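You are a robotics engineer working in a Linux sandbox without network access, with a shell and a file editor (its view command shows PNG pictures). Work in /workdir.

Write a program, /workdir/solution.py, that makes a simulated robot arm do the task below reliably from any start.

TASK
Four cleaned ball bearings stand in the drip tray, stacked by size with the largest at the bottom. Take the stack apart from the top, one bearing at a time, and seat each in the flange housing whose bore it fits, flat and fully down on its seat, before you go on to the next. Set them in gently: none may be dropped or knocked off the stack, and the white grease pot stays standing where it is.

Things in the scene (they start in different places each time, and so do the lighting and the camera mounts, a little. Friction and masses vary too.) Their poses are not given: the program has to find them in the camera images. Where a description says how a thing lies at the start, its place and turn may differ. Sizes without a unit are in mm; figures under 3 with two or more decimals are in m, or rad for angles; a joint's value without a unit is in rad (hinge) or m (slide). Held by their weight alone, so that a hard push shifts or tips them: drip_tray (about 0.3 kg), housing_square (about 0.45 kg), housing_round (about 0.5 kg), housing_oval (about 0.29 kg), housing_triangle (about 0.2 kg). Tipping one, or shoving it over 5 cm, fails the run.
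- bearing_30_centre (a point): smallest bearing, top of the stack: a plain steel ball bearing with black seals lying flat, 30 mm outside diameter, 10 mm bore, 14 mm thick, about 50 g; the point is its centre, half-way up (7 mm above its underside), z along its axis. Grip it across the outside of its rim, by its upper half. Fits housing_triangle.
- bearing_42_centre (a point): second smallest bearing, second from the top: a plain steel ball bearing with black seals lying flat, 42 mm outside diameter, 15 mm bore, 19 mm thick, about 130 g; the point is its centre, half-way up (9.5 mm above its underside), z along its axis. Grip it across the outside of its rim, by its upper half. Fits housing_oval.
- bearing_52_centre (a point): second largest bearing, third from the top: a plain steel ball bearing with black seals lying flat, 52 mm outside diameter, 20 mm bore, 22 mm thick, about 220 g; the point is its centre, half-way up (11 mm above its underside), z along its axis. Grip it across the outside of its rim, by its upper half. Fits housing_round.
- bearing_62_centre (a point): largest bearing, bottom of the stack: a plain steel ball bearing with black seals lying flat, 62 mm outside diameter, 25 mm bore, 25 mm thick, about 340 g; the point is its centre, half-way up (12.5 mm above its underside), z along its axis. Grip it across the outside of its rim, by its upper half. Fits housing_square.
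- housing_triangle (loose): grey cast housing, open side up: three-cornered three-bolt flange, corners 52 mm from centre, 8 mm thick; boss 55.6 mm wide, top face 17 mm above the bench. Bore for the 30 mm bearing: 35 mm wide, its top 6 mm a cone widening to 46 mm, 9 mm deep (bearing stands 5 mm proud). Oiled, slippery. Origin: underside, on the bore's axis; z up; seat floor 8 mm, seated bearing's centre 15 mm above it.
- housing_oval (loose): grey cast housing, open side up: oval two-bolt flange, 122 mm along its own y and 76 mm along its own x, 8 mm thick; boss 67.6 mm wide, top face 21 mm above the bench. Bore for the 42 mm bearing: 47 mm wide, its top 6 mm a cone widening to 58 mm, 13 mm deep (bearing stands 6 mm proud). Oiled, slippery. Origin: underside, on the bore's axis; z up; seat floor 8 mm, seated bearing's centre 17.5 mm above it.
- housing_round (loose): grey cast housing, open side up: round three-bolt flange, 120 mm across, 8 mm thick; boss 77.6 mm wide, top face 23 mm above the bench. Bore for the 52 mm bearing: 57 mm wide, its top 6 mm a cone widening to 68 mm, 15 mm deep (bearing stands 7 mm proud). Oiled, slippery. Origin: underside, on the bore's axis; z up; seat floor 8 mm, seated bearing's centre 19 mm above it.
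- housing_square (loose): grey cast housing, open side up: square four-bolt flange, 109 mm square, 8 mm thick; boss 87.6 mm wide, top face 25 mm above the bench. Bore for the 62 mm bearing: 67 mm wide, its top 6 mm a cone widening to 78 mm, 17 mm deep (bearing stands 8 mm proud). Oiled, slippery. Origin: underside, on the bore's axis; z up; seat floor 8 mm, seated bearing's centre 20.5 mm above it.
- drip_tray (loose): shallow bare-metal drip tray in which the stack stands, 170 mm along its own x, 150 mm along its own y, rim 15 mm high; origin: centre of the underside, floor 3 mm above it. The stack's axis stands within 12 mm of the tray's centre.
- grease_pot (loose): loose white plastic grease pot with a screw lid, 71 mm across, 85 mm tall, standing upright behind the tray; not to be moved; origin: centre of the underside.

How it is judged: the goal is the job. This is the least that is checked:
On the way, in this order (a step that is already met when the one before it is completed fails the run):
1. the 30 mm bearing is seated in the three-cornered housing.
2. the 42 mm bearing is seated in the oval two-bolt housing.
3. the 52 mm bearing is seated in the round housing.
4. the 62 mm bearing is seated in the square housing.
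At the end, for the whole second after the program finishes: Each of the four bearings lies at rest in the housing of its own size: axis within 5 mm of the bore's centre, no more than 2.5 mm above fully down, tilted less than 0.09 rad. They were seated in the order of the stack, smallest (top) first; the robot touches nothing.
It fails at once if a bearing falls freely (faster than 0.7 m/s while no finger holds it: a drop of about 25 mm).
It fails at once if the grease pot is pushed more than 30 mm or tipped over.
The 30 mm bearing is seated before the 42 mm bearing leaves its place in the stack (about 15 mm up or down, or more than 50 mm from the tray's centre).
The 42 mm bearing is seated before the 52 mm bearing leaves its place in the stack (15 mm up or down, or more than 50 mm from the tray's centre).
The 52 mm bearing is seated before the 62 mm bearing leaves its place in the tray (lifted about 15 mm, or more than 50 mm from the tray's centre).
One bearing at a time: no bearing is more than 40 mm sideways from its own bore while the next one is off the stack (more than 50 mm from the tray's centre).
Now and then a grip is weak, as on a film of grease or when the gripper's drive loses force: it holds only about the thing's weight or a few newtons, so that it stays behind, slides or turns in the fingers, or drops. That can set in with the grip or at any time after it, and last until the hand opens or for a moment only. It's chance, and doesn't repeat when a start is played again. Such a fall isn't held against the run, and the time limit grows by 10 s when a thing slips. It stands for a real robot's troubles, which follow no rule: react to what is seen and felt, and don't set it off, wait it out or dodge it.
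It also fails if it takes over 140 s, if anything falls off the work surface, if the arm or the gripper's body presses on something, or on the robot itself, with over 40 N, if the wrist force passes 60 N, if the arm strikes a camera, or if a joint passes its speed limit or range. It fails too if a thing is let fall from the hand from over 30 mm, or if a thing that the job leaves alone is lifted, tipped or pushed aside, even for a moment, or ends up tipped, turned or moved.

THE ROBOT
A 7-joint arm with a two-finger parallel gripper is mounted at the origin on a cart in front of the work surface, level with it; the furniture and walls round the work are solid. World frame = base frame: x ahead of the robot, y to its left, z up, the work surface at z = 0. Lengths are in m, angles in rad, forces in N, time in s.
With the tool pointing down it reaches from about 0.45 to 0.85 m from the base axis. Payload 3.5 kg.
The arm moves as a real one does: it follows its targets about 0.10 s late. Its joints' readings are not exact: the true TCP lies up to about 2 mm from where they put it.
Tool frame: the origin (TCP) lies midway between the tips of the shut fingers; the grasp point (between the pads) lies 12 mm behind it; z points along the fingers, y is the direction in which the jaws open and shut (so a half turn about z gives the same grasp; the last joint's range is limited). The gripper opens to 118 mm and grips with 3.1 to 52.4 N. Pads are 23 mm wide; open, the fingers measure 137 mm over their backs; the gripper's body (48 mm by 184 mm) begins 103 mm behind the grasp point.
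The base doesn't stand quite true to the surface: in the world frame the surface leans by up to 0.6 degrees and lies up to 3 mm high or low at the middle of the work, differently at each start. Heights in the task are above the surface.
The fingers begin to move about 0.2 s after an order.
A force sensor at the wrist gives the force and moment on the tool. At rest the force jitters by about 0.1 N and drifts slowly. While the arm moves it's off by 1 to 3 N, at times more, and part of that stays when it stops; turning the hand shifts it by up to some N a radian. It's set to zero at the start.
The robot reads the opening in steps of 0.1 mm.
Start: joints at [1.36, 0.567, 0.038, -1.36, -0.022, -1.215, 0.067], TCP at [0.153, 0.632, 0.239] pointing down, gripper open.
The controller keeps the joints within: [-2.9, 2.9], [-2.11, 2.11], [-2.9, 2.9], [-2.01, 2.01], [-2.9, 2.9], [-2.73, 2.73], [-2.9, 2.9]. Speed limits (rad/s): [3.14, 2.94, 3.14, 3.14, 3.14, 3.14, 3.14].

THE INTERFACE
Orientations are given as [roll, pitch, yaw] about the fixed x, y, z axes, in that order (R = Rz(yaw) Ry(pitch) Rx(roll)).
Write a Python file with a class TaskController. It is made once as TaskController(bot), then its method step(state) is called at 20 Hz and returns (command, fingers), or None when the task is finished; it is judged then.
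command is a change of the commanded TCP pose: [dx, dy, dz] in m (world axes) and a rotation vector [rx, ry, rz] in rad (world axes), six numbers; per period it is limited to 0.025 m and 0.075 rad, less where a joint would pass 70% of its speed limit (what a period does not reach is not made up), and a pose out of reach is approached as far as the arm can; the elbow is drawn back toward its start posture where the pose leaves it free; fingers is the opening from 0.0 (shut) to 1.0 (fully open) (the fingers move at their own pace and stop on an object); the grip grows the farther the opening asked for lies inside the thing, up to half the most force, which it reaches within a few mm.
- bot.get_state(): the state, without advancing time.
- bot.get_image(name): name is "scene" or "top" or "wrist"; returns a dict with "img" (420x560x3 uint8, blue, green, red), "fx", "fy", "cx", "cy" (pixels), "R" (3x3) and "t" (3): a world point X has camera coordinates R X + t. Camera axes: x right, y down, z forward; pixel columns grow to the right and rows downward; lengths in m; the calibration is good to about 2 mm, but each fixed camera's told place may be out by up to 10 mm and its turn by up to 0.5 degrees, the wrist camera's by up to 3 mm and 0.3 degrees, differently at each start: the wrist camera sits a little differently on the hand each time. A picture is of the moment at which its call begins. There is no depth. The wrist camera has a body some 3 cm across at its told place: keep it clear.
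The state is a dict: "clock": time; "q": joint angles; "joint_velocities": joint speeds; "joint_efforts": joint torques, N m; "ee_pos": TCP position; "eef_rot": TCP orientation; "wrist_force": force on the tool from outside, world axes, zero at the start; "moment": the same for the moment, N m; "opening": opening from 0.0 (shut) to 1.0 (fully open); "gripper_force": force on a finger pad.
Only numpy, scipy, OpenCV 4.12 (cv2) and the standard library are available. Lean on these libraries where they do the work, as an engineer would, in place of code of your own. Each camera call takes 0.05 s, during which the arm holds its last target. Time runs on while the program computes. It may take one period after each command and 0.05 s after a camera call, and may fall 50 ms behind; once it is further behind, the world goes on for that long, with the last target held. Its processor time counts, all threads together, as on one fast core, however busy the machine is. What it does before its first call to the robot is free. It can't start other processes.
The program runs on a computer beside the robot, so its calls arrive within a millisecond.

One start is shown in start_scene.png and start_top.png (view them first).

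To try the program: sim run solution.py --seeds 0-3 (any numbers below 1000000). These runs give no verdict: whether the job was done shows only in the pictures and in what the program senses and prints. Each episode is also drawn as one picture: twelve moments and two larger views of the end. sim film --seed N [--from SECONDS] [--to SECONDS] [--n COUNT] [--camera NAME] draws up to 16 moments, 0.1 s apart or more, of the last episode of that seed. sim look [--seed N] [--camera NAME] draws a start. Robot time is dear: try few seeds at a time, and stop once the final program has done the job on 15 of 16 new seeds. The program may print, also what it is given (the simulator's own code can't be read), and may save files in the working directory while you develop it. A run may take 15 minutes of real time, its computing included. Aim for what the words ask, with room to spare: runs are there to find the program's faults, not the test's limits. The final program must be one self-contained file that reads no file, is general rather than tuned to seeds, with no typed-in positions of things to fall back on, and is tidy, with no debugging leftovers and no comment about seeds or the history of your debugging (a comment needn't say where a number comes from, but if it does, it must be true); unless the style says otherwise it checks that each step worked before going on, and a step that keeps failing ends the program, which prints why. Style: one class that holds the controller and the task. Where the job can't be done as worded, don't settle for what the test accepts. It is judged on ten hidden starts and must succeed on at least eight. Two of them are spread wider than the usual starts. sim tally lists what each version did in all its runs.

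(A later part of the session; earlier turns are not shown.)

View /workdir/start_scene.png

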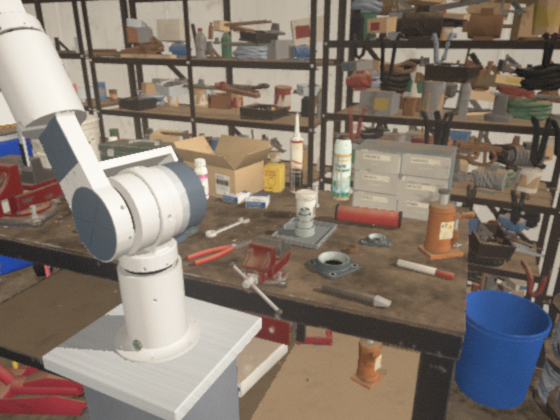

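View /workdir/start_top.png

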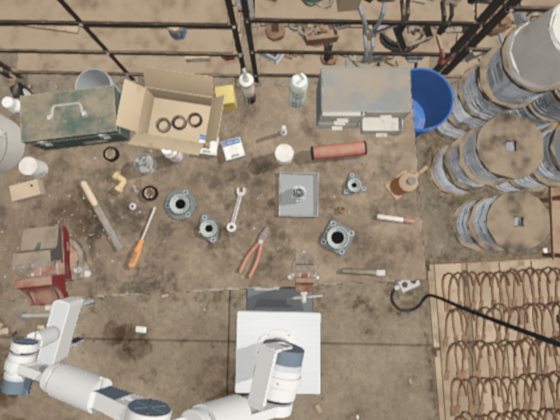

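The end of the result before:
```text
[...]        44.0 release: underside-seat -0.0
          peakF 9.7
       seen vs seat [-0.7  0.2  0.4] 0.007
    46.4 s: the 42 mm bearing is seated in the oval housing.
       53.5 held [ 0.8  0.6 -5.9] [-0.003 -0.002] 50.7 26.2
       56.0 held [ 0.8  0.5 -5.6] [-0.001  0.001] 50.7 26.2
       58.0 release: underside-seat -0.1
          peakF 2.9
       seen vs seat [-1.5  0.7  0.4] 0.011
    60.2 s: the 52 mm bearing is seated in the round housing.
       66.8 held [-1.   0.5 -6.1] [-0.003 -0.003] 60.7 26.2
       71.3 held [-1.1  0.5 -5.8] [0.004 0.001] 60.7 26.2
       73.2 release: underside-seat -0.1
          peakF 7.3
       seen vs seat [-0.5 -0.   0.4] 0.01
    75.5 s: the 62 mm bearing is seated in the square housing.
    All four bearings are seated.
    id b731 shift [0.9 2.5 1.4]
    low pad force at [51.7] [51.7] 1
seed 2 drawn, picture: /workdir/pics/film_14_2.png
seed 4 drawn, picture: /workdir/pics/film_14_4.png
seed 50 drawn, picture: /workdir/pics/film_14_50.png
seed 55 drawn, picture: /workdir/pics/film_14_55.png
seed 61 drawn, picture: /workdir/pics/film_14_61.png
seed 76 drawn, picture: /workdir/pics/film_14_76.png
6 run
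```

```bash
cd /workdir; python3 -c "
import pickle,numpy as np,cv2
np.set_printoptions(suppress=True,linewidth=200)
T=[]
for i,ts in [('5506',[55.4,58,59,70]),('8ab3',[64,78.6,81,85])]:
 log,ims,ev=pickle.load(open(f'data/run_{i}.pkl','rb'))
 for t in ts:
  n,st,c=min(ims[::-1],key=lambda a:abs(a[1]['clock']-t)); T.append(c['img'])
cv2.imwrite('m.png',np.vstack([np.hstack(T[i:i+4]) for i in range(0,8,4)]))
for i,a,b in [('5506',53,56),('5506',60.5,64),('8ab3',62.7,64.8),('c479',26.4,27.2)]:
 log,ims,ev=pickle.load(open(f'data/run_{i}.pkl','rb'))
 for st,p,g in log:
  t=st['clock']
  if a<t<b: print(round(t,2),(p*1000).round(1),((st['ee_pos']-p)*1000).round(1),st['wrist_force'].round(1),round(g*1e3,1),round(st['opening']*118,1),round(st['gripper_force'],1))
 print()
"
```

View /workdir/m.png

```text
53.05 [676.9   7.2  43.6] [ 0.4 -0.  -0.2] [-0.7 -0.7 -0. ] 53.8 62.0 0.0
53.1 [676.9   7.2  43.6] [ 0.4 -0.1 -0.1] [-0.5 -0.7  0.1] 51.0 62.0 0.0
53.15 [676.9   7.2  43.6] [ 0.3 -0.1 -0.1] [-0.6 -0.6  0.1] 48.3 60.3 0.0
53.2 [676.9   7.2  43.6] [ 0.3 -0.1 -0.1] [-0.7 -0.7  0.1] 45.5 57.9 0.0
53.25 [676.9   7.2  43.6] [ 0.3 -0.  -0.1] [-0.8 -0.8  0.3] 42.8 55.3 0.0
53.3 [676.9   7.2  43.6] [ 0.2  0.  -0.1] [-0.5  0.2  0.3] 40.0 52.5 0.6
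53.35 [676.9   7.2  43.6] [ 0.2  0.  -0.1] [-0.5 -0.7 -0.4] 40.0 50.8 26.2
53.4 [676.9   7.2  43.6] [ 0.2 -0.  -0.1] [-0.5 -0.4 -1.1] 40.0 50.7 26.2
53.45 [676.9   7.2  43.6] [ 0.2 -0.  -0.1] [-0.5 -0.6 -1.6] 40.0 50.7 26.2
53.5 [676.9   7.2  43.6] [ 0.1  0.  -0.1] [-0.5 -1.  -1.5] 40.0 50.8 23.8
53.55 [676.9   7.2  43.6] [ 0.1 -0.  -0.1] [-0.7 -0.5 -1.6] 40.0 50.8 21.9
53.6 [676.9   7.2  43.7] [ 0.1 -0.  -0.1] [-0.6 -0.6 -1.6] 40.0 50.8 21.7
53.65 [676.9   7.2  43.9] [ 0.1 -0.  -0.3] [-0.7 -0.6 -1.6] 40.0 50.8 21.7
53.7 [676.9   7.2  44.3] [ 0.  -0.  -0.8] [-0.7 -0.5 -1.7] 40.0 50.8 21.7
53.75 [676.9   7.2  45. ] [ 0.  -0.  -1.4] [-0.7 -0.6 -1.8] 40.0 50.8 21.7
53.8 [676.9   7.2  46. ] [ 0.  -0.  -2.4] [-0.6 -0.5 -1.8] 40.0 50.8 21.7
53.85 [676.9   7.2  47.1] [-0.  -0.  -3.5] [-0.5 -0.8 -1.8] 40.0 50.8 21.7
53.9 [676.9   7.2  48.3] [-0.  -0.  -4.7] [-0.5 -0.8 -1.9] 40.0 50.8 21.7
53.95 [676.9   7.2  49.2] [-0.   0.  -5.5] [-0.6 -1.  -2.2] 40.0 50.8 21.7
54.0 [676.9   7.2  49.9] [-0.7  0.  -5.2] [-0.2 -1.2 -2.3] 40.0 50.7 21.7
54.05 [676.9   7.2  50.4] [-1.5 -0.  -4. ] [-0.9 -1.  -2. ] 40.0 50.4 21.7
54.1 [676.9   7.2  50.6] [-1.9 -0.1 -2.3] [-2.7  1.4 14.6] 40.0 48.5 22.7
54.15 [676.9   7.2  50.6] [-1.6 -0.2 -0.4] [-0.9 -0.6  0.6] 40.0 43.0 0.2
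54.2 [676.9   7.2  50.6] [-1.9 -0.2  0.1] [-0.9 -0.6  0. ] 40.0 41.0 0.0
54.25 [676.9   7.2  50.6] [-1.7 -0.2  0.3] [-0.7 -0.9 -0.4] 40.0 40.4 0.0
54.3 [676.9   7.2  50.6] [-0.7 -0.2  0.8] [-0.7 -0.9  0.2] 40.0 40.2 0.0
54.35 [676.9   7.2  50.6] [ 0.2 -0.1  1.3] [-0.6 -0.7  0.4] 40.0 40.0 0.0
54.4 [676.9   7.2  50.6] [ 0.6 -0.1  1.5] [-0.4 -0.6  0.1] 40.0 40.0 0.0
54.45 [676.9   7.2  50.6] [ 0.6 -0.1  1.5] [-0.7 -0.6  0. ] 40.0 40.0 0.0
54.5 [676.9   7.2  50.6] [ 0.5 -0.   1.5] [-0.8 -0.7  0.1] 40.0 40.0 0.0
54.55 [676.9   7.2  50.6] [ 0.4 -0.1  1.5] [-0.7 -0.6  0.1] 40.0 40.0 0.0
54.6 [676.9   7.2  50.6] [ 0.3 -0.1  1.4] [-0.5 -0.2  0.1] 40.0 40.0 0.0
54.65 [676.9   7.2  50.6] [ 0.4 -0.1  0.9] [-0.6 -0.5  0.3] 40.0 40.0 0.0
54.7 [676.9   7.2  50.6] [0.8 0.  0.4] [-0.4 -0.2 -0. ] 40.0 40.0 0.0
54.75 [676.9   7.2  50.6] [ 1.   0.1 -0. ] [-0.5 -0.5 -0.4] 40.0 40.0 0.0
54.8 [676.9   7.2  50.6] [ 1.2  0.2 -0.2] [-1.  -0.4 -0.1] 40.0 40.0 0.0
54.85 [676.9   7.2  50.6] [ 1.3  0.1 -0.2] [-0.3 -0.8  0.4] 40.0 40.0 0.0
54.9 [676.9   7.2  50.6] [ 1.1  0.1 -0.4] [ 0.8 -0.1  5. ] 40.0 40.0 2.5
54.95 [676.9   7.2  50.6] [ 1.1  0.1 -0.5] [1.  0.5 9.2] 40.0 40.0 4.4
55.0 [676.9   7.2  50.6] [ 1.   0.1 -0.5] [1.4 0.4 9.2] 40.0 40.0 4.6
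55.05 [676.9   7.2  50.6] [ 1.   0.1 -0.5] [1.7 0.3 8.7] 40.0 40.0 4.4
55.1 [676.9   7.2  50.6] [ 1.   0.1 -0.4] [1.7 0.3 8.5] 40.0 40.0 4.2
55.15 [676.9   7.2  50.6] [ 1.   0.  -0.4] [1.6 0.2 8.4] 40.0 40.0 4.2
55.2 [676.9   7.2  50.6] [ 1.   0.  -0.4] [1.9 0.3 8.2] 40.0 40.0 4.1
55.25 [676.9   7.2  50.6] [ 1.   0.  -0.4] [1.5 0.  8.2] 40.0 40.0 4.1
55.3 [676.9   7.2  50.6] [ 1.   0.  -0.4] [1.7 0.2 8. ] 40.0 40.0 3.9
55.35 [676.9   7.2  50.6] [ 0.9  0.  -0.4] [1.6 0.3 7.8] 40.0 40.0 3.9
55.4 [676.9   7.2  50.6] [ 0.9  0.  -0.4] [1.6 0.  7.7] 40.0 40.0 3.8
55.5 [676.9   7.2  50.6] [ 0.9  0.  -0.4] [1.5 0.1 7.5] 62.0 40.0 3.7
55.55 [676.9   7.2  50.6] [ 0.9  0.  -0.4] [1.6 0.  7.4] 62.0 40.0 3.7
55.6 [676.9   7.2  50.6] [ 0.9  0.  -0.4] [1.2 0.2 7.5] 62.0 40.0 3.7
55.65 [676.9   7.2  50.6] [ 0.9  0.  -0.4] [1.5 0.  7.2] 62.0 40.0 3.6
55.7 [676.9   7.2  50.6] [ 0.6 -0.2 -0.6] [-0.7 -0.7  0.1] 62.0 45.0 0.0
55.75 [676.9   7.2  50.6] [-0.1 -0.2 -0.9] [-1.  -1.1  0.1] 62.0 54.2 0.0
55.8 [676.9   7.2  50.6] [-0.5 -0.2 -1.1] [-0.8 -0.7 -0.3] 62.0 59.2 0.0
55.85 [676.9   7.2  50.6] [-0.5 -0.2 -1.1] [-0.6 -0.5  0.1] 62.0 61.0 0.0
55.9 [676.9   7.2  50.6] [-0.5 -0.  -1.2] [-0.4 -0.6  0.1] 62.0 61.7 0.0
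55.95 [676.9   7.2  50.8] [-0.5 -0.  -1.4] [-0.6 -0.7  0. ] 62.0 61.9 0.0

60.55 [675.    6.6  43.6] [-0.6  0.4 -0.7] [-0.7 -0.6  0.1] 59.3 62.0 0.0
60.6 [675.    6.6  43.6] [-0.6  0.4 -0.7] [-0.8 -0.7  0.2] 56.5 62.0 0.0
60.65 [675.    6.6  43.6] [-0.6  0.4 -0.7] [-0.9 -0.7  0.2] 53.8 62.0 0.0
60.7 [675.    6.6  43.6] [-0.6  0.4 -0.7] [-0.9 -0.7  0.2] 51.0 62.0 0.0
60.75 [675.    6.6  43.6] [-0.6  0.4 -0.7] [-0.9 -0.5  0.2] 48.3 60.3 0.0
60.8 [675.    6.6  43.6] [-0.6  0.1 -0.7] [-0.9 -0.3  0.1] 45.5 57.9 0.0
60.85 [675.    6.6  43.6] [-0.6 -0.1 -0.7] [-0.7 -0.6  0.1] 42.8 55.3 0.0
60.9 [675.    6.6  43.6] [-0.6 -0.3 -0.7] [-0.9  0.4  0.1] 40.0 52.5 0.3
60.95 [675.    6.6  43.6] [-0.6 -0.4 -0.7] [-0.7 -0.4 -0.3] 40.0 50.8 26.2
61.0 [675.    6.6  43.6] [-0.6 -0.6 -0.6] [-1.  -0.5 -1.4] 40.0 50.8 26.2
61.05 [675.    6.6  43.6] [-0.6 -0.7 -0.6] [-0.9 -0.7 -2. ] 40.0 50.8 26.2
61.1 [675.    6.6  43.6] [-0.6 -0.8 -0.6] [-0.9 -0.4 -1.4] 40.0 50.8 26.2
61.15 [675.    6.6  43.6] [-0.6 -0.8 -0.6] [-0.9 -0.4 -1.1] 40.0 50.8 26.2
61.2 [675.    6.6  43.6] [-0.6 -0.8 -0.7] [-1.  -0.3 -1.2] 40.0 50.8 26.2
61.25 [675.    6.6  43.9] [-0.6 -0.8 -0.9] [-1.1 -0.6 -1.1] 40.0 50.8 26.2
61.3 [675.    6.6  44.3] [-0.6 -0.8 -1.3] [-1.1 -0.6 -1.2] 40.0 50.8 26.2
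61.35 [675.    6.6  45. ] [-0.6 -0.8 -2. ] [-0.9 -0.4 -1.1] 40.0 50.8 26.2
61.4 [675.    6.6  46. ] [-0.6 -0.8 -2.8] [-1.  -0.4 -2.5] 40.0 50.8 26.2
61.45 [675.    6.6  47.1] [-0.6 -0.8 -3.6] [-0.9 -0.7 -2.4] 40.0 50.7 26.2
61.5 [675.    6.6  48.2] [-0.7 -0.8 -4.4] [-0.8 -0.8 -2.6] 40.0 50.7 26.2
61.55 [675.    6.6  49.2] [-0.9 -0.9 -5. ] [-0.9 -1.  -2.2] 40.0 50.7 26.2
61.6 [675.    6.6  49.9] [-1.2 -0.9 -5.1] [-1.2 -1.  -3. ] 40.0 50.5 26.2
61.65 [675.    6.6  50.3] [-1.2 -0.9 -4.2] [-1.1 -0.5 -2.4] 40.0 50.3 26.2
61.7 [675.    6.6  50.5] [-0.7 -0.9 -2.4] [-3.8  1.5 20. ] 40.0 49.0 28.4
61.75 [674.1   5.7  48.9] [ 1.5 -0.1  1.6] [-0.2 -1.   0.3] 40.0 43.1 0.0
61.8 [674.1   5.7  48.9] [ 1.8 -0.   2.4] [-1.  -0.6 -0.4] 40.0 41.1 0.0
61.85 [674.1   5.7  48.9] [1.8 0.  2.4] [-0.9 -0.4 -0.5] 40.0 40.4 0.0
61.9 [674.1   5.7  48.9] [1.9 0.  2.3] [-0.3 -0.5  0.3] 40.0 40.2 0.0

62.73 [553.2 -68.2  17.7] [ 0.3 -0.3 -0.7] [-0.2 -1.9 -0.4] 58.2 70.3 0.0
62.78 [553.2 -68.2  17.7] [ 0.4 -0.3 -0.7] [-0.4 -1.7 -0.3] 55.5 67.9 0.0
62.83 [553.2 -68.2  17.7] [ 0.5 -0.3 -0.8] [ 0.2 -1.8 -0.2] 52.8 65.2 0.0
62.88 [553.2 -68.2  17.7] [-0.1 -0.3 -1. ] [-0.6 -2.  -0. ] 50.0 62.5 0.1
62.93 [553.2 -68.2  17.7] [-0.3 -0.3 -1.2] [ 0.  -1.   8.9] 50.0 60.8 26.3
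62.98 [553.2 -68.2  17.7] [-0.3 -0.3 -1.2] [-0.9 -0.4  9.5] 50.0 60.8 26.3
63.03 [553.2 -68.2  17.7] [-0.3 -0.3 -1.1] [-1.6 -1.1  4.1] 50.0 60.8 26.2
63.08 [553.2 -68.2  17.7] [-0.2 -0.3 -1.2] [-0.8 -1.2  1.9] 50.0 60.9 23.1
63.13 [553.2 -68.2  17.7] [-0.2 -0.3 -1.2] [ 1.3 -1.7  1.7] 50.0 60.9 21.8
63.18 [553.2 -68.2  17.7] [-0.6 -0.3 -1.2] [-0.5 -1.7 -1.4] 50.0 60.9 21.6
63.23 [553.2 -68.2  18. ] [-0.8 -0.3 -1.2] [-0.6 -1.9 -1.7] 50.0 60.9 21.6
63.28 [553.2 -68.2  18.4] [-0.7 -0.3 -1.3] [-0.6 -2.3 -1.7] 50.0 60.9 21.6
63.33 [553.2 -68.2  19.1] [-0.4 -0.4 -1.4] [-0.6 -1.6 -1.9] 50.0 60.8 21.6
63.38 [553.2 -68.2  20.1] [-0.1 -0.4 -1.8] [-0.1 -1.7 -1.4] 50.0 60.8 21.6
63.43 [553.2 -68.2  21.2] [ 0.3 -0.5 -2.2] [-0.5 -2.  -1.6] 50.0 60.7 21.6
63.48 [553.2 -68.2  22.3] [ 0.5 -0.5 -2.4] [ 0.5 -2.2 -1.5] 50.0 60.6 21.6
63.53 [553.2 -68.2  23.3] [ 0.2 -0.5 -2.2] [-0.2 -2.1 -1.7] 50.0 60.2 21.6
63.58 [553.2 -68.2  24. ] [ 0.  -0.4 -1.8] [-1.5  1.4 14.4] 50.0 59.5 23.9
63.63 [553.2 -68.2  24.4] [ 0.3 -0.6 -0.5] [-0.1 -1.  18.1] 50.0 53.7 9.9
63.68 [553.2 -68.2  24.6] [ 0.4 -0.5  0.2] [-0.4 -2.3  0.2] 50.0 51.3 0.0
63.73 [553.2 -68.2  24.7] [ 0.4 -0.3  0.3] [-0.4 -1.4 -0.2] 50.0 50.4 0.0
63.78 [553.2 -68.2  24.7] [ 0.4 -0.2  0.2] [-0.3 -1.9  0. ] 50.0 50.2 0.0
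63.83 [553.2 -68.2  24.7] [ 0.4 -0.2  0.2] [-0.5 -1.8 -0.1] 50.0 50.1 0.0
63.88 [553.2 -68.2  24.7] [ 0.4 -0.2  0.1] [-0.4 -1.6 -0.3] 50.0 50.1 0.0
63.93 [553.2 -68.2  24.7] [ 0.4 -0.3  0.1] [-0.3 -1.4  0.1] 50.0 50.1 0.1
63.98 [553.2 -68.2  24.7] [ 0.4 -0.3  0. ] [-0.4 -1.4  0.9] 50.0 50.1 0.5
64.08 [553.2 -68.2  24.7] [ 0.2 -0.3 -0.1] [ 0.9 -0.8  6.1] 72.0 50.1 3.1
64.13 [553.2 -68.2  24.7] [ 0.2 -0.3 -0.1] [ 0.8 -0.6  7.1] 72.0 50.1 3.6
64.18 [553.2 -68.2  24.7] [ 0.2 -0.3 -0.1] [ 0.4 -0.6  8.5] 72.0 50.1 4.3
64.23 [553.2 -68.2  24.7] [ 0.2 -0.3 -0.1] [-0.3 -0.4 10.3] 72.0 50.1 5.1
64.28 [553.2 -68.2  24.7] [ 0.1 -0.2 -0.3] [-0.2 -0.2  5.9] 72.0 55.1 3.0
64.33 [553.2 -68.2  24.7] [-0.  -0.1 -0.4] [-0.3  0.   7.5] 72.0 64.1 3.7
64.38 [553.2 -68.2  25.1] [-0.  -0.1 -0.8] [-0.3  0.1  7.8] 72.0 69.2 3.9
64.43 [553.2 -68.2  25.5] [-0.2 -0.2 -1.2] [0.2 0.1 8. ] 72.0 71.1 4.1
64.48 [553.2 -68.2  25.9] [-0.4 -0.2 -1.5] [ 0.3 -0.7  4.7] 72.0 71.7 2.4
64.53 [553.2 -68.2  26.1] [-0.7 -0.2 -1.5] [-0.  -1.4  0.2] 72.0 71.9 0.2
64.58 [553.2 -68.2  27. ] [-1.  -0.3 -2.1] [-0.5 -1.8 -0.1] 72.0 71.9 0.0
64.63 [553.2 -68.2  28.5] [-1.3 -0.4 -3.2] [-0.4 -2.  -0.7] 72.0 72.0 0.0
64.68 [553.2 -68.2  30.7] [-1.8 -0.4 -4.4] [ 0.2 -1.9 -0.3] 72.0 72.0 0.0
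64.73 [553.2 -68.2  33.1] [-2.5 -0.3 -5.3] [-0.6 -2.  -1. ] 72.0 72.0 0.0
64.78 [553.2 -68.2  35.3] [-3.2 -0.3 -5.4] [-0.5 -2.  -0.6] 72.0 72.0 0.0

26.44 [520.1 -23.6  81.7] [-0.3  0.3 -0.4] [0.1 1.3 0.1] 18.0 28.3 26.2
26.49 [520.1 -23.6  81.7] [-0.3  0.3 -0.4] [-0.1  1.6  0.2] 18.0 28.3 26.2
26.54 [520.1 -23.6  81.7] [-0.3  0.3 -0.4] [-0.1  1.5  0.2] 18.0 28.3 26.2
26.59 [520.1 -23.6  81.7] [-0.3  0.3 -0.4] [0.2 1.5 0.2] 18.0 28.3 26.2
26.64 [520.1 -23.6  81.7] [-0.3  0.3 -0.4] [0.  1.4 0.2] 18.0 28.8 10.7
26.69 [520.1 -23.6  81.7] [-0.3  0.2 -0.4] [0.4 1.7 0.3] 40.0 29.1 8.2
26.74 [520.1 -23.6  81.7] [-0.3 -0.1 -0.4] [0.3 1.7 0.1] 40.0 29.1 7.9
26.79 [520.1 -23.6  81.7] [-0.3 -0.3 -0.4] [0.2 1.7 0.3] 40.0 29.1 7.9
26.84 [520.1 -23.6  81.7] [-0.3 -0.4 -0.4] [0.1 1.7 0.3] 40.0 29.1 7.9
26.89 [520.1 -23.6  81.7] [-0.3 -0.5 -0.4] [0.  1.8 0. ] 40.0 33.9 0.0
26.94 [520.1 -23.6  81.7] [-0.3 -0.5 -0.4] [ 0.1  1.7 -0.1] 40.0 37.8 0.0
26.99 [520.1 -23.6  81.7] [-0.3 -0.5 -0.4] [0.  1.6 0.1] 40.0 39.3 0.0
27.04 [520.1 -23.6  81.7] [-0.3 -0.5 -0.4] [ 0.1  1.7 -0. ] 40.0 39.8 0.0
27.09 [520.1 -23.6  81.7] [-0.3 -0.5 -0.4] [0.  1.6 0. ] 40.0 39.9 0.0
27.14 [520.1 -23.6  82. ] [-0.3 -0.5 -0.6] [-0.   1.8  0.1] 40.0 39.9 0.0
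27.19 [520.1 -23.6  82.8] [-0.3 -0.5 -1.5] [0.  1.9 0.1] 40.0 40.0 0.0
```

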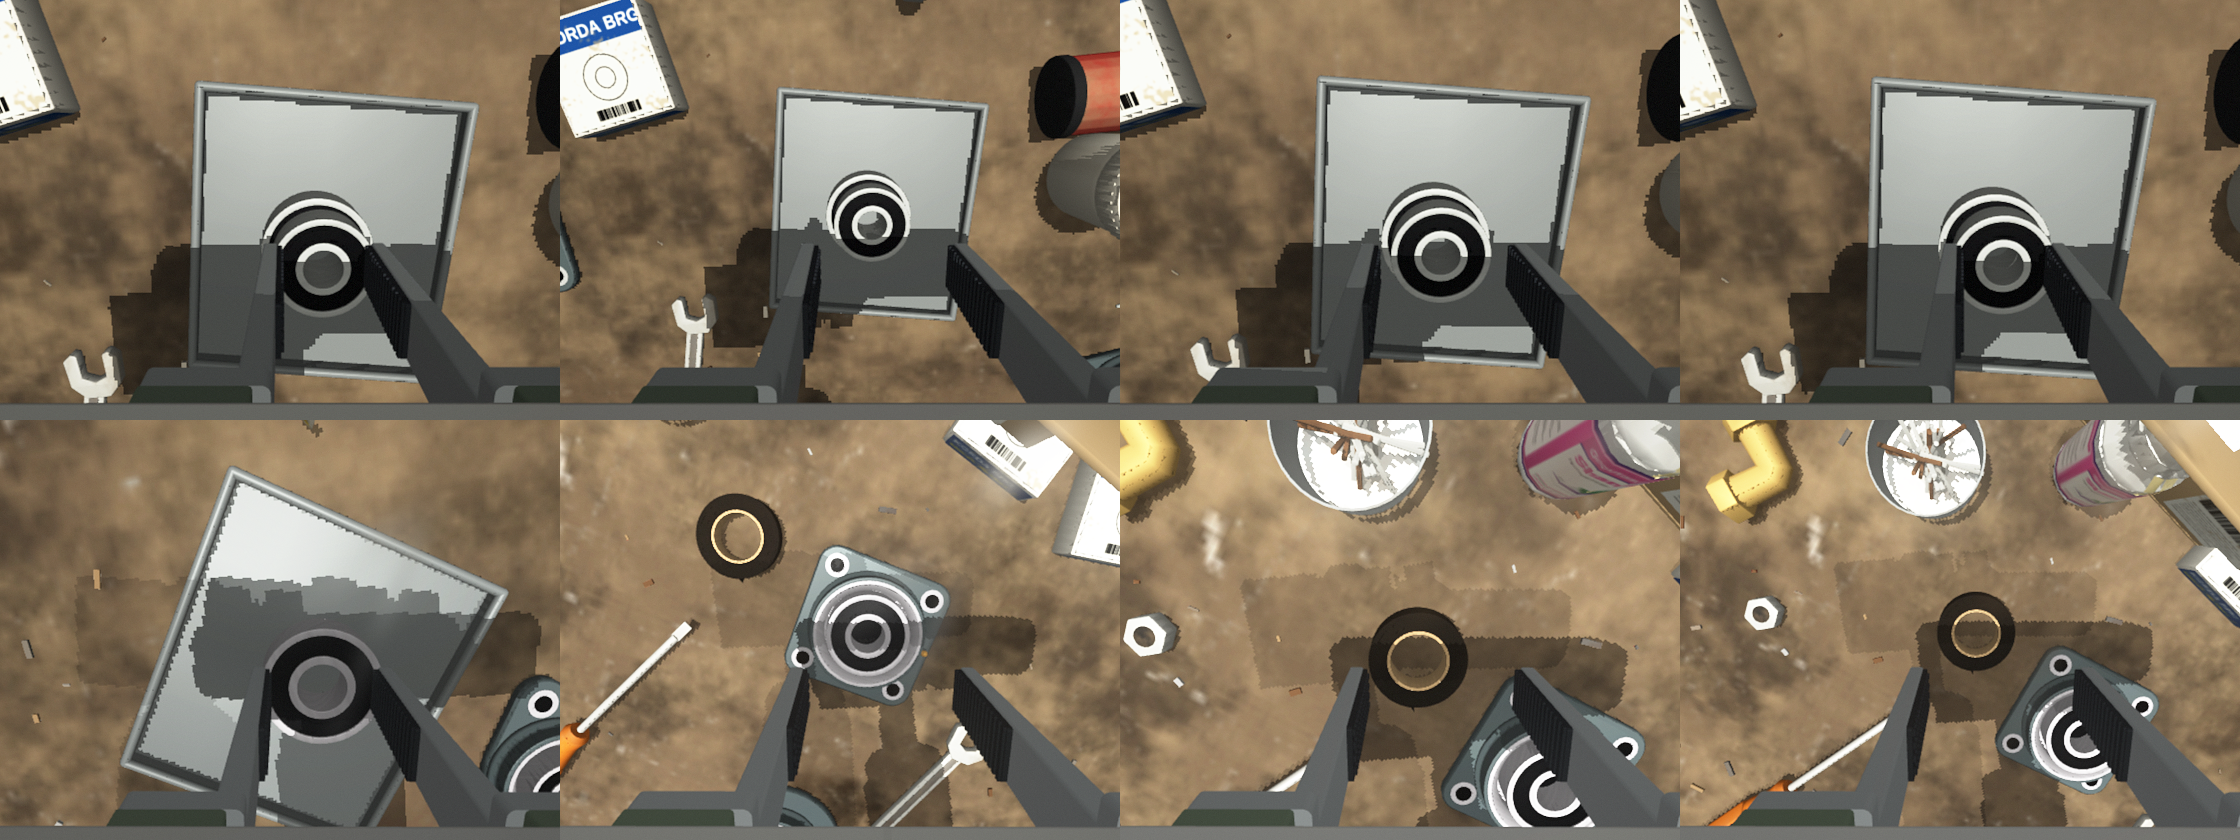

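```bash
cd /workdir; python3 -c "
import pickle,numpy as np,cv2
np.set_printoptions(suppress=True,linewidth=200)
for i,a,b in [('c479',47.7,50.6),('6569',54.4,56.3)]:
 log,ims,ev=pickle.load(open(f'data/run_{i}.pkl','rb'))
 for k,circles,near,within,level,f,sh in ev:
   st=ims[k][1]
   if f and (level or a-14<st['clock']<b+4): print(round(st['clock'],1),round(circles[-1][0]*2e3),(f['centre']*1e3).round(1),(st['ee_pos']*1e3).round(1),st['q'].round(2))
 for st,p,g in log:
  t=st['clock']
  if a<t<b: print(round(t,2),(p*1000).round(1),((st['ee_pos'])*1000).round(1),st['wrist_force'].round(1),round(g*1e3,1),round(st['opening']*118,1),round(st['gripper_force'],1))
 print()
"
```

```text
2.7 32 [380.  236.4  10.3] [372.8 239.4 125. ] [ 0.91  0.45 -0.35 -1.99  0.22 -0.74 -0.14]
4.8 41 [582.4 359.3   9.1] [576.8 358.9 124.3] [ 0.67  0.75 -0.12 -1.36  0.1  -1.04 -0.02]
7.8 23 [ 431.1 -203.1    9.5] [ 420.2 -198.9  124.8] [-0.07  0.51 -0.41 -1.91  0.28 -0.78 -0.2 ]
10.2 51 [ 594.1 -285.1    9.7] [ 583.5 -282.9  126.8] [-0.31  0.71 -0.16 -1.45  0.13 -0.99 -0.05]
35.4 26 [ 429.9 -203.6   58.7] [ 431.2 -203.5   55.3] [-0.18  0.6  -0.27 -1.96  0.26 -0.61 -0.18]
39.7 26 [ 430.  -202.6   25.1] [ 429.6 -203.8  125.1] [-0.12  0.5  -0.34 -1.9   0.23 -0.78 -0.15]
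41.1 36 [520.4 -22.2  70.4] [519.4 -22.5 124.7] [ 0.17  0.53 -0.21 -1.82  0.15 -0.81 -0.07]
42.1 36 [521.  -22.3  71.7] [520.2 -22.7  80.4] [ 0.15  0.59 -0.19 -1.85  0.16 -0.71 -0.09]
45.4 36 [520.7 -23.2  78.6] [521.3 -22.6  73.5] [ 0.15  0.6  -0.19 -1.86  0.16 -0.7  -0.09]
48.0 36 [378.9 234.5  63.7] [379.1 235.3  58.7] [ 0.94  0.62 -0.44 -2.    0.43 -0.62 -0.34]
52.5 36 [376.5 238.1  30.1] [379.6 235.1 125.2] [ 1.07  0.56 -0.62 -1.92  0.45 -0.8  -0.35]
47.74 [379.6 235.5  58.9] [378.5 233.8  58. ] [ 0.5  0.5 -1.4] 30.0 40.5 26.2
47.79 [379.6 235.5  58.9] [378.  233.5  57.8] [ 0.5  1.1 -1.1] 30.0 40.5 26.2
47.84 [379.6 235.5  58.9] [377.5 233.2  57.7] [ 0.3  1.2 -1.4] 30.0 40.5 26.2
47.89 [379.6 235.5  58.9] [377.  233.1  57.7] [-0.5  0.7 -1.3] 30.0 40.5 26.2
47.94 [379.6 235.5  58.9] [377.6 233.8  58. ] [-0.6  0.8 -1.1] 30.0 40.5 26.2
47.99 [379.6 235.5  58.9] [379.1 235.3  58.7] [ 0.   0.4 -1.3] 30.0 40.5 26.2
48.09 [379.6 235.5  58.9] [381.5 237.4  59.5] [ 0.1  1.3 -1. ] 30.0 40.5 26.2
48.14 [379.6 235.5  58.7] [381.8 237.3  59.5] [-0.4  1.3 -1.4] 30.0 40.5 26.2
48.19 [379.6 235.5  58.2] [381.8 237.   59.5] [-0.3  1.  -1.1] 30.0 40.5 26.2
48.24 [379.6 235.5  57.4] [381.7 236.8  59.3] [-0.2  0.5 -1.1] 30.0 40.5 26.2
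48.29 [379.6 235.5  56.1] [381.4 236.6  58.8] [-0.4  0.7 -1.3] 30.0 40.5 26.2
48.34 [379.6 235.5  54.4] [380.9 236.4  57.8] [ 0.1  0.6 -1.1] 30.0 40.5 26.2
48.39 [379.6 235.5  52.3] [380.1 236.5  56.4] [-0.5  0.5 -1.1] 30.0 40.5 26.2
48.44 [379.6 235.5  49.9] [380.3 236.9  54.5] [ 0.4  0.8 -1.3] 30.0 40.5 26.2
48.49 [379.6 235.5  47.3] [380.8 237.1  52.3] [ 1.2  0.3 -1.6] 30.0 40.5 26.2
48.54 [379.6 235.5  44.6] [380.5 237.   49.6] [ 0.7  0.4 -1.4] 30.0 40.5 26.2
48.59 [379.6 235.5  41.7] [380.  236.7  46.8] [-0.5  1.  -1.5] 30.0 40.5 26.2
48.64 [379.6 235.5  39. ] [379.7 236.2  43.9] [-0.7  1.1 -1.7] 30.0 40.5 26.2
48.69 [379.6 235.5  36.4] [379.6 235.9  41.2] [ 0.   0.6 -1.4] 30.0 40.5 26.2
48.74 [379.6 235.5  34. ] [379.5 236.   38.5] [-0.4  0.2 -2.1] 30.0 40.5 26.2
48.79 [379.6 235.5  31.9] [379.6 236.1  36.2] [ 0.   1.  -1.4] 30.0 40.5 26.2
48.84 [379.6 235.5  30.2] [380.  235.8  34.2] [ 0.1  0.9 -0.9] 30.0 40.5 26.2
48.89 [379.6 235.5  28.9] [380.5 235.4  32.4] [ 0.2  0.8 -1. ] 30.0 40.5 26.2
48.94 [379.6 235.5  28.1] [380.8 235.   30.9] [ 0.7  0.9 -1.5] 30.0 40.5 26.2
48.99 [379.6 235.5  27.6] [380.9 234.9  29.6] [ 0.4  0.4 -1.1] 30.0 40.5 26.2
49.04 [379.6 235.5  27.4] [380.7 235.   28.6] [ 0.1  1.1 -1.3] 30.0 40.5 26.2
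49.09 [379.6 235.5  27.4] [380.6 235.   27.9] [ 0.2  1.  -1.6] 30.0 40.5 26.2
49.14 [379.6 235.5  27.1] [380.6 235.1  27.6] [-0.1  1.  -1.2] 30.0 40.5 26.2
49.19 [379.6 235.5  26.9] [380.6 235.2  27.5] [-0.4  0.9 -1.2] 30.0 40.5 26.2
49.24 [379.6 235.5  26.6] [380.7 235.3  27.4] [-0.1  0.9 -1.2] 30.0 40.5 26.2
49.29 [379.6 235.5  26.4] [380.6 235.6  27.2] [-0.1  0.8 -1.2] 30.0 40.5 26.2
49.34 [379.6 235.5  26.1] [380.3 235.9  26.8] [-0.1  1.  -1.2] 30.0 40.5 26.2
49.39 [379.6 235.5  25.9] [380.1 236.1  26.5] [-0.1  1.  -1.1] 30.0 40.5 26.2
49.44 [379.6 235.5  25.6] [380.  236.1  26.1] [-0.1  0.9 -0.7] 30.0 40.5 26.2
49.49 [379.6 235.5  25.4] [379.9 236.1  25.8] [ 0.1  1.  -1.3] 30.0 40.5 26.2
49.54 [379.6 235.5  25.1] [379.9 236.   25.5] [ 0.4  0.7 -1.5] 30.0 40.5 26.2
49.59 [379.6 235.5  24.9] [380.1 235.8  25.4] [ 0.3  0.8 -1.5] 30.0 40.5 26.2
49.64 [379.6 235.5  24.6] [380.3 235.5  25.2] [ 0.5  0.6 -1.4] 30.0 40.5 26.2
49.69 [379.6 235.5  24.4] [380.4 235.5  25. ] [ 0.3  0.7 -1.3] 30.0 40.5 26.2
49.74 [379.6 235.5  24.1] [380.4 235.6  24.8] [-0.   0.1  9.1] 30.0 40.5 26.6
49.79 [380.4 235.6  25.6] [380.4 235.6  24.8] [ 0.1 -0.5 12.3] 52.0 40.5 26.8
49.84 [380.4 235.6  25.6] [380.4 235.6  24.8] [ 0.  -0.6 12.2] 52.0 40.5 26.8
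49.89 [380.4 235.6  25.6] [380.4 235.6  24.8] [ 0.1 -0.4 12.3] 52.0 40.5 26.8
49.94 [380.4 235.6  25.6] [380.4 235.6  24.8] [ 0.  -0.5 12.2] 52.0 40.5 26.8
49.99 [380.4 235.6  25.6] [380.4 235.6  24.8] [ 1.1 -0.5  5.8] 52.0 45.5 2.6
50.04 [380.4 235.6  26. ] [380.4 235.7  24.8] [ 0.6 -0.2  7.8] 52.0 49.7 3.8
50.09 [380.4 235.6  26.4] [380.4 235.6  24.8] [ 0.8 -0.3  8.3] 52.0 51.2 4.1
50.14 [380.4 235.6  26.8] [380.4 235.6  24.8] [ 0.6 -0.6  7.9] 52.0 51.8 4.1
50.19 [380.4 235.6  27.2] [380.4 235.6  24.8] [ 1.1 -0.5  8. ] 52.0 51.9 4.0
50.24 [380.4 235.6  27.5] [380.  235.6  24.8] [1.4 0.6 7. ] 52.0 52.0 3.6
50.29 [380.4 235.6  28.3] [379.6 235.6  24.8] [1.2 0.8 6.4] 52.0 52.0 3.2
50.34 [380.4 235.6  29.9] [379.  235.4  24.8] [0.5 1.8 3. ] 52.0 52.0 1.8
50.39 [380.4 235.6  32. ] [377.9 234.5  25.3] [-0.6  0.6 -1.4] 52.0 52.0 0.0
50.44 [380.4 235.6  34.4] [377.9 233.8  27.2] [-0.3  0.3 -1. ] 52.0 52.0 0.0
50.49 [380.4 235.6  36.6] [379.3 234.   30.5] [ 0.1  0.3 -0. ] 52.0 52.0 0.0
50.54 [380.4 235.6  38.2] [381.  234.7  34.2] [0.4 0.2 0.3] 52.0 52.0 0.0
50.59 [380.4 235.6  39. ] [382.3 235.6  37.3] [0.3 0.7 0.4] 52.0 52.0 0.0

2.9 51 [462.  319.7   8.2] [475.2 328.8 124.6] [ 0.76  0.6  -0.15 -1.67  0.11 -0.88 -0.04]
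4.5 32 [599.5 369.3   9. ] [613.3 377.1 124.7] [ 0.61  0.8  -0.02 -1.24  0.02 -1.1   0.03]
8.4 23 [ 623.7 -249.4    2.4] [ 638.9 -247.4  126.7] [-0.28  0.74 -0.07 -1.36  0.05 -1.04  0.01]
10.2 41 [ 429.7 -223.9    4.8] [ 441.6 -223.5  124.7] [-0.29  0.47 -0.16 -1.9   0.1  -0.78 -0.03]
45.1 36 [600.8 370.7  29.2] [600.4 370.2 124.9] [ 0.56  0.76  0.07 -1.32 -0.05 -1.07  0.08]
46.8 45 [622.4  89.3  50.4] [620.4  90.  125. ] [ 0.23  0.65 -0.06 -1.55  0.05 -0.95  0.02]
47.9 45 [622.6  89.   50. ] [622.2  89.   60.2] [ 0.22  0.73 -0.04 -1.59  0.03 -0.82  0.02]
50.6 45 [622.8  88.8  58.1] [622.3  88.8  51.6] [ 0.2   0.74 -0.02 -1.6   0.01 -0.8   0.04]
53.6 45 [ 431.2 -225.    66.8] [ 430.8 -224.7   60.1] [-0.26  0.59 -0.22 -1.95  0.21 -0.62 -0.13]
57.9 45 [ 432.  -222.1   27.6] [ 431.5 -224.8  125.4] [-0.21  0.49 -0.27 -1.89  0.18 -0.78 -0.11]
59.8 54 [621.7  89.7  28.7] [620.7  90.7 125.1] [ 0.21  0.64 -0.03 -1.55  0.02 -0.94  0.04]
54.45 [ 431.  -224.4   30.6] [ 429.8 -224.1   34.6] [-1.  -0.1 -2.8] 40.0 50.8 26.2
54.5 [ 431.  -224.4   28.6] [ 430.4 -223.5   32.2] [-1.4  0.2 -2.5] 40.0 50.8 26.2
54.55 [ 431.  -224.4   27.1] [ 431.  -223.3   30.1] [-1.5  0.1 -2.2] 40.0 50.8 26.2
54.6 [ 431.  -224.4   25.9] [ 431.3 -223.5   28.3] [-1.   0.  -2.4] 40.0 50.8 26.2
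54.65 [ 431.  -224.4   25.1] [ 431.4 -224.    26.9] [-0.4  0.6 -2.3] 40.0 50.8 26.2
54.7 [ 431.  -224.4   24.7] [ 431.4 -224.6   25.9] [-0.1 -0.6 -2. ] 40.0 50.8 26.2
54.75 [ 431.  -224.4   24.5] [ 430.9 -224.9   25.2] [-1.  -0.1 -2.2] 40.0 50.8 26.2
54.8 [ 431.  -224.4   24.5] [ 430.4 -224.9   24.7] [-1.2 -0.  -2.2] 40.0 50.8 26.2
54.85 [ 431.  -224.4   24.2] [ 430.2 -224.8   24.4] [-1.1  0.  -2. ] 40.0 50.8 26.2
54.9 [ 431.  -224.4   24. ] [ 430.3 -224.9   24.3] [-1.  -0.1 -1.9] 40.0 50.8 26.2
54.95 [ 431.  -224.4   23.7] [ 430.4 -224.9   24.1] [-1.1 -0.1 -2. ] 40.0 50.8 26.2
55.0 [ 431.  -224.4   23.5] [ 430.4 -225.    23.9] [-0.8 -0.2 -1.9] 40.0 50.8 26.2
55.05 [ 431.  -224.4   23.2] [ 430.4 -225.    23.6] [-1.  -0.1 -2.1] 40.0 50.8 26.2
55.1 [ 431.  -224.4   23. ] [ 430.4 -225.    23.3] [-1.2 -0.5 -2.1] 40.0 50.8 26.2
55.15 [ 431.  -224.4   22.7] [ 430.6 -224.8   23. ] [-1.6 -0.6 -1.9] 40.0 50.8 26.2
55.2 [ 431.  -224.4   22.5] [ 430.8 -224.5   22.7] [-1.  -0.2 -2. ] 40.0 50.8 26.2
55.25 [ 431.  -224.4   22.2] [ 430.9 -224.4   22.4] [-1.  -0.2 -2. ] 40.0 50.8 26.2
55.3 [ 431.  -224.4   22. ] [ 430.9 -224.5   22.2] [-1.3  0.1 -1.8] 40.0 50.8 26.2
55.35 [ 431.  -224.4   21.7] [ 431.  -224.5   22. ] [-1.  -0.2 -1.8] 40.0 50.8 26.2
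55.4 [ 431.  -224.4   21.5] [ 431.1 -224.5   21.9] [-0.9 -0.2 -1.9] 40.0 50.8 26.2
55.45 [ 431.  -224.4   21.2] [ 431.2 -224.5   21.7] [-0.8 -0.  -2.2] 40.0 50.8 26.2
55.5 [ 431.  -224.4   21. ] [ 431.2 -224.6   21.4] [-0.3 -0.2 -1.9] 40.0 50.8 26.2
55.55 [ 431.  -224.4   20.7] [ 430.8 -224.4   21. ] [-0.9 -0.3 -1.4] 40.0 50.8 26.6
55.6 [ 431.  -224.4   20.5] [ 430.7 -224.4   20.9] [-0.9  0.7 10.1] 40.0 50.8 27.7
55.65 [ 430.7 -224.4   21.7] [ 430.7 -224.4   20.9] [-1.1  0.3 10.4] 62.0 50.8 27.7
55.7 [ 430.7 -224.4   21.7] [ 430.7 -224.4   20.9] [-1.2  0.3 10.4] 62.0 50.8 27.7
55.75 [ 430.7 -224.4   21.7] [ 430.7 -224.4   20.9] [-1.1  0.2 10.3] 62.0 50.8 27.7
55.8 [ 430.7 -224.4   21.7] [ 430.7 -224.4   20.9] [-1.2  0.3 10.2] 62.0 50.8 27.7
55.85 [ 430.7 -224.4   21.7] [ 430.7 -224.5   20.9] [-2.5 -3.1 10.8] 62.0 55.7 5.1
55.9 [ 430.7 -224.4   22.1] [ 430.7 -224.5   20.9] [-2.6 -3.3 14.3] 62.0 59.8 7.1
55.95 [ 430.7 -224.4   22.5] [ 430.7 -224.5   20.9] [-2.7 -3.7 14.7] 62.0 61.2 7.2
56.0 [ 430.7 -224.4   22.9] [ 430.7 -224.5   20.9] [-2.8 -3.5 14.6] 62.0 61.7 7.3
56.05 [ 430.7 -224.4   23.3] [ 430.7 -224.5   20.9] [-2.5 -3.4 14.6] 62.0 61.9 7.4
56.1 [ 430.7 -224.4   23.5] [ 430.7 -224.5   20.9] [-2.8 -3.9 14.7] 62.0 61.9 7.3
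56.15 [ 430.7 -224.4   24.3] [ 430.7 -224.5   21. ] [-2.2 -2.9 10.8] 62.0 61.9 5.3
56.2 [ 430.7 -224.4   25.9] [ 430.8 -224.3   21.2] [-0.3 -0.1 -0.2] 62.0 62.0 0.0
56.25 [ 430.7 -224.4   28.1] [ 430.2 -223.6   21.9] [-1.  -0.1 -1.2] 62.0 62.0 0.0
```

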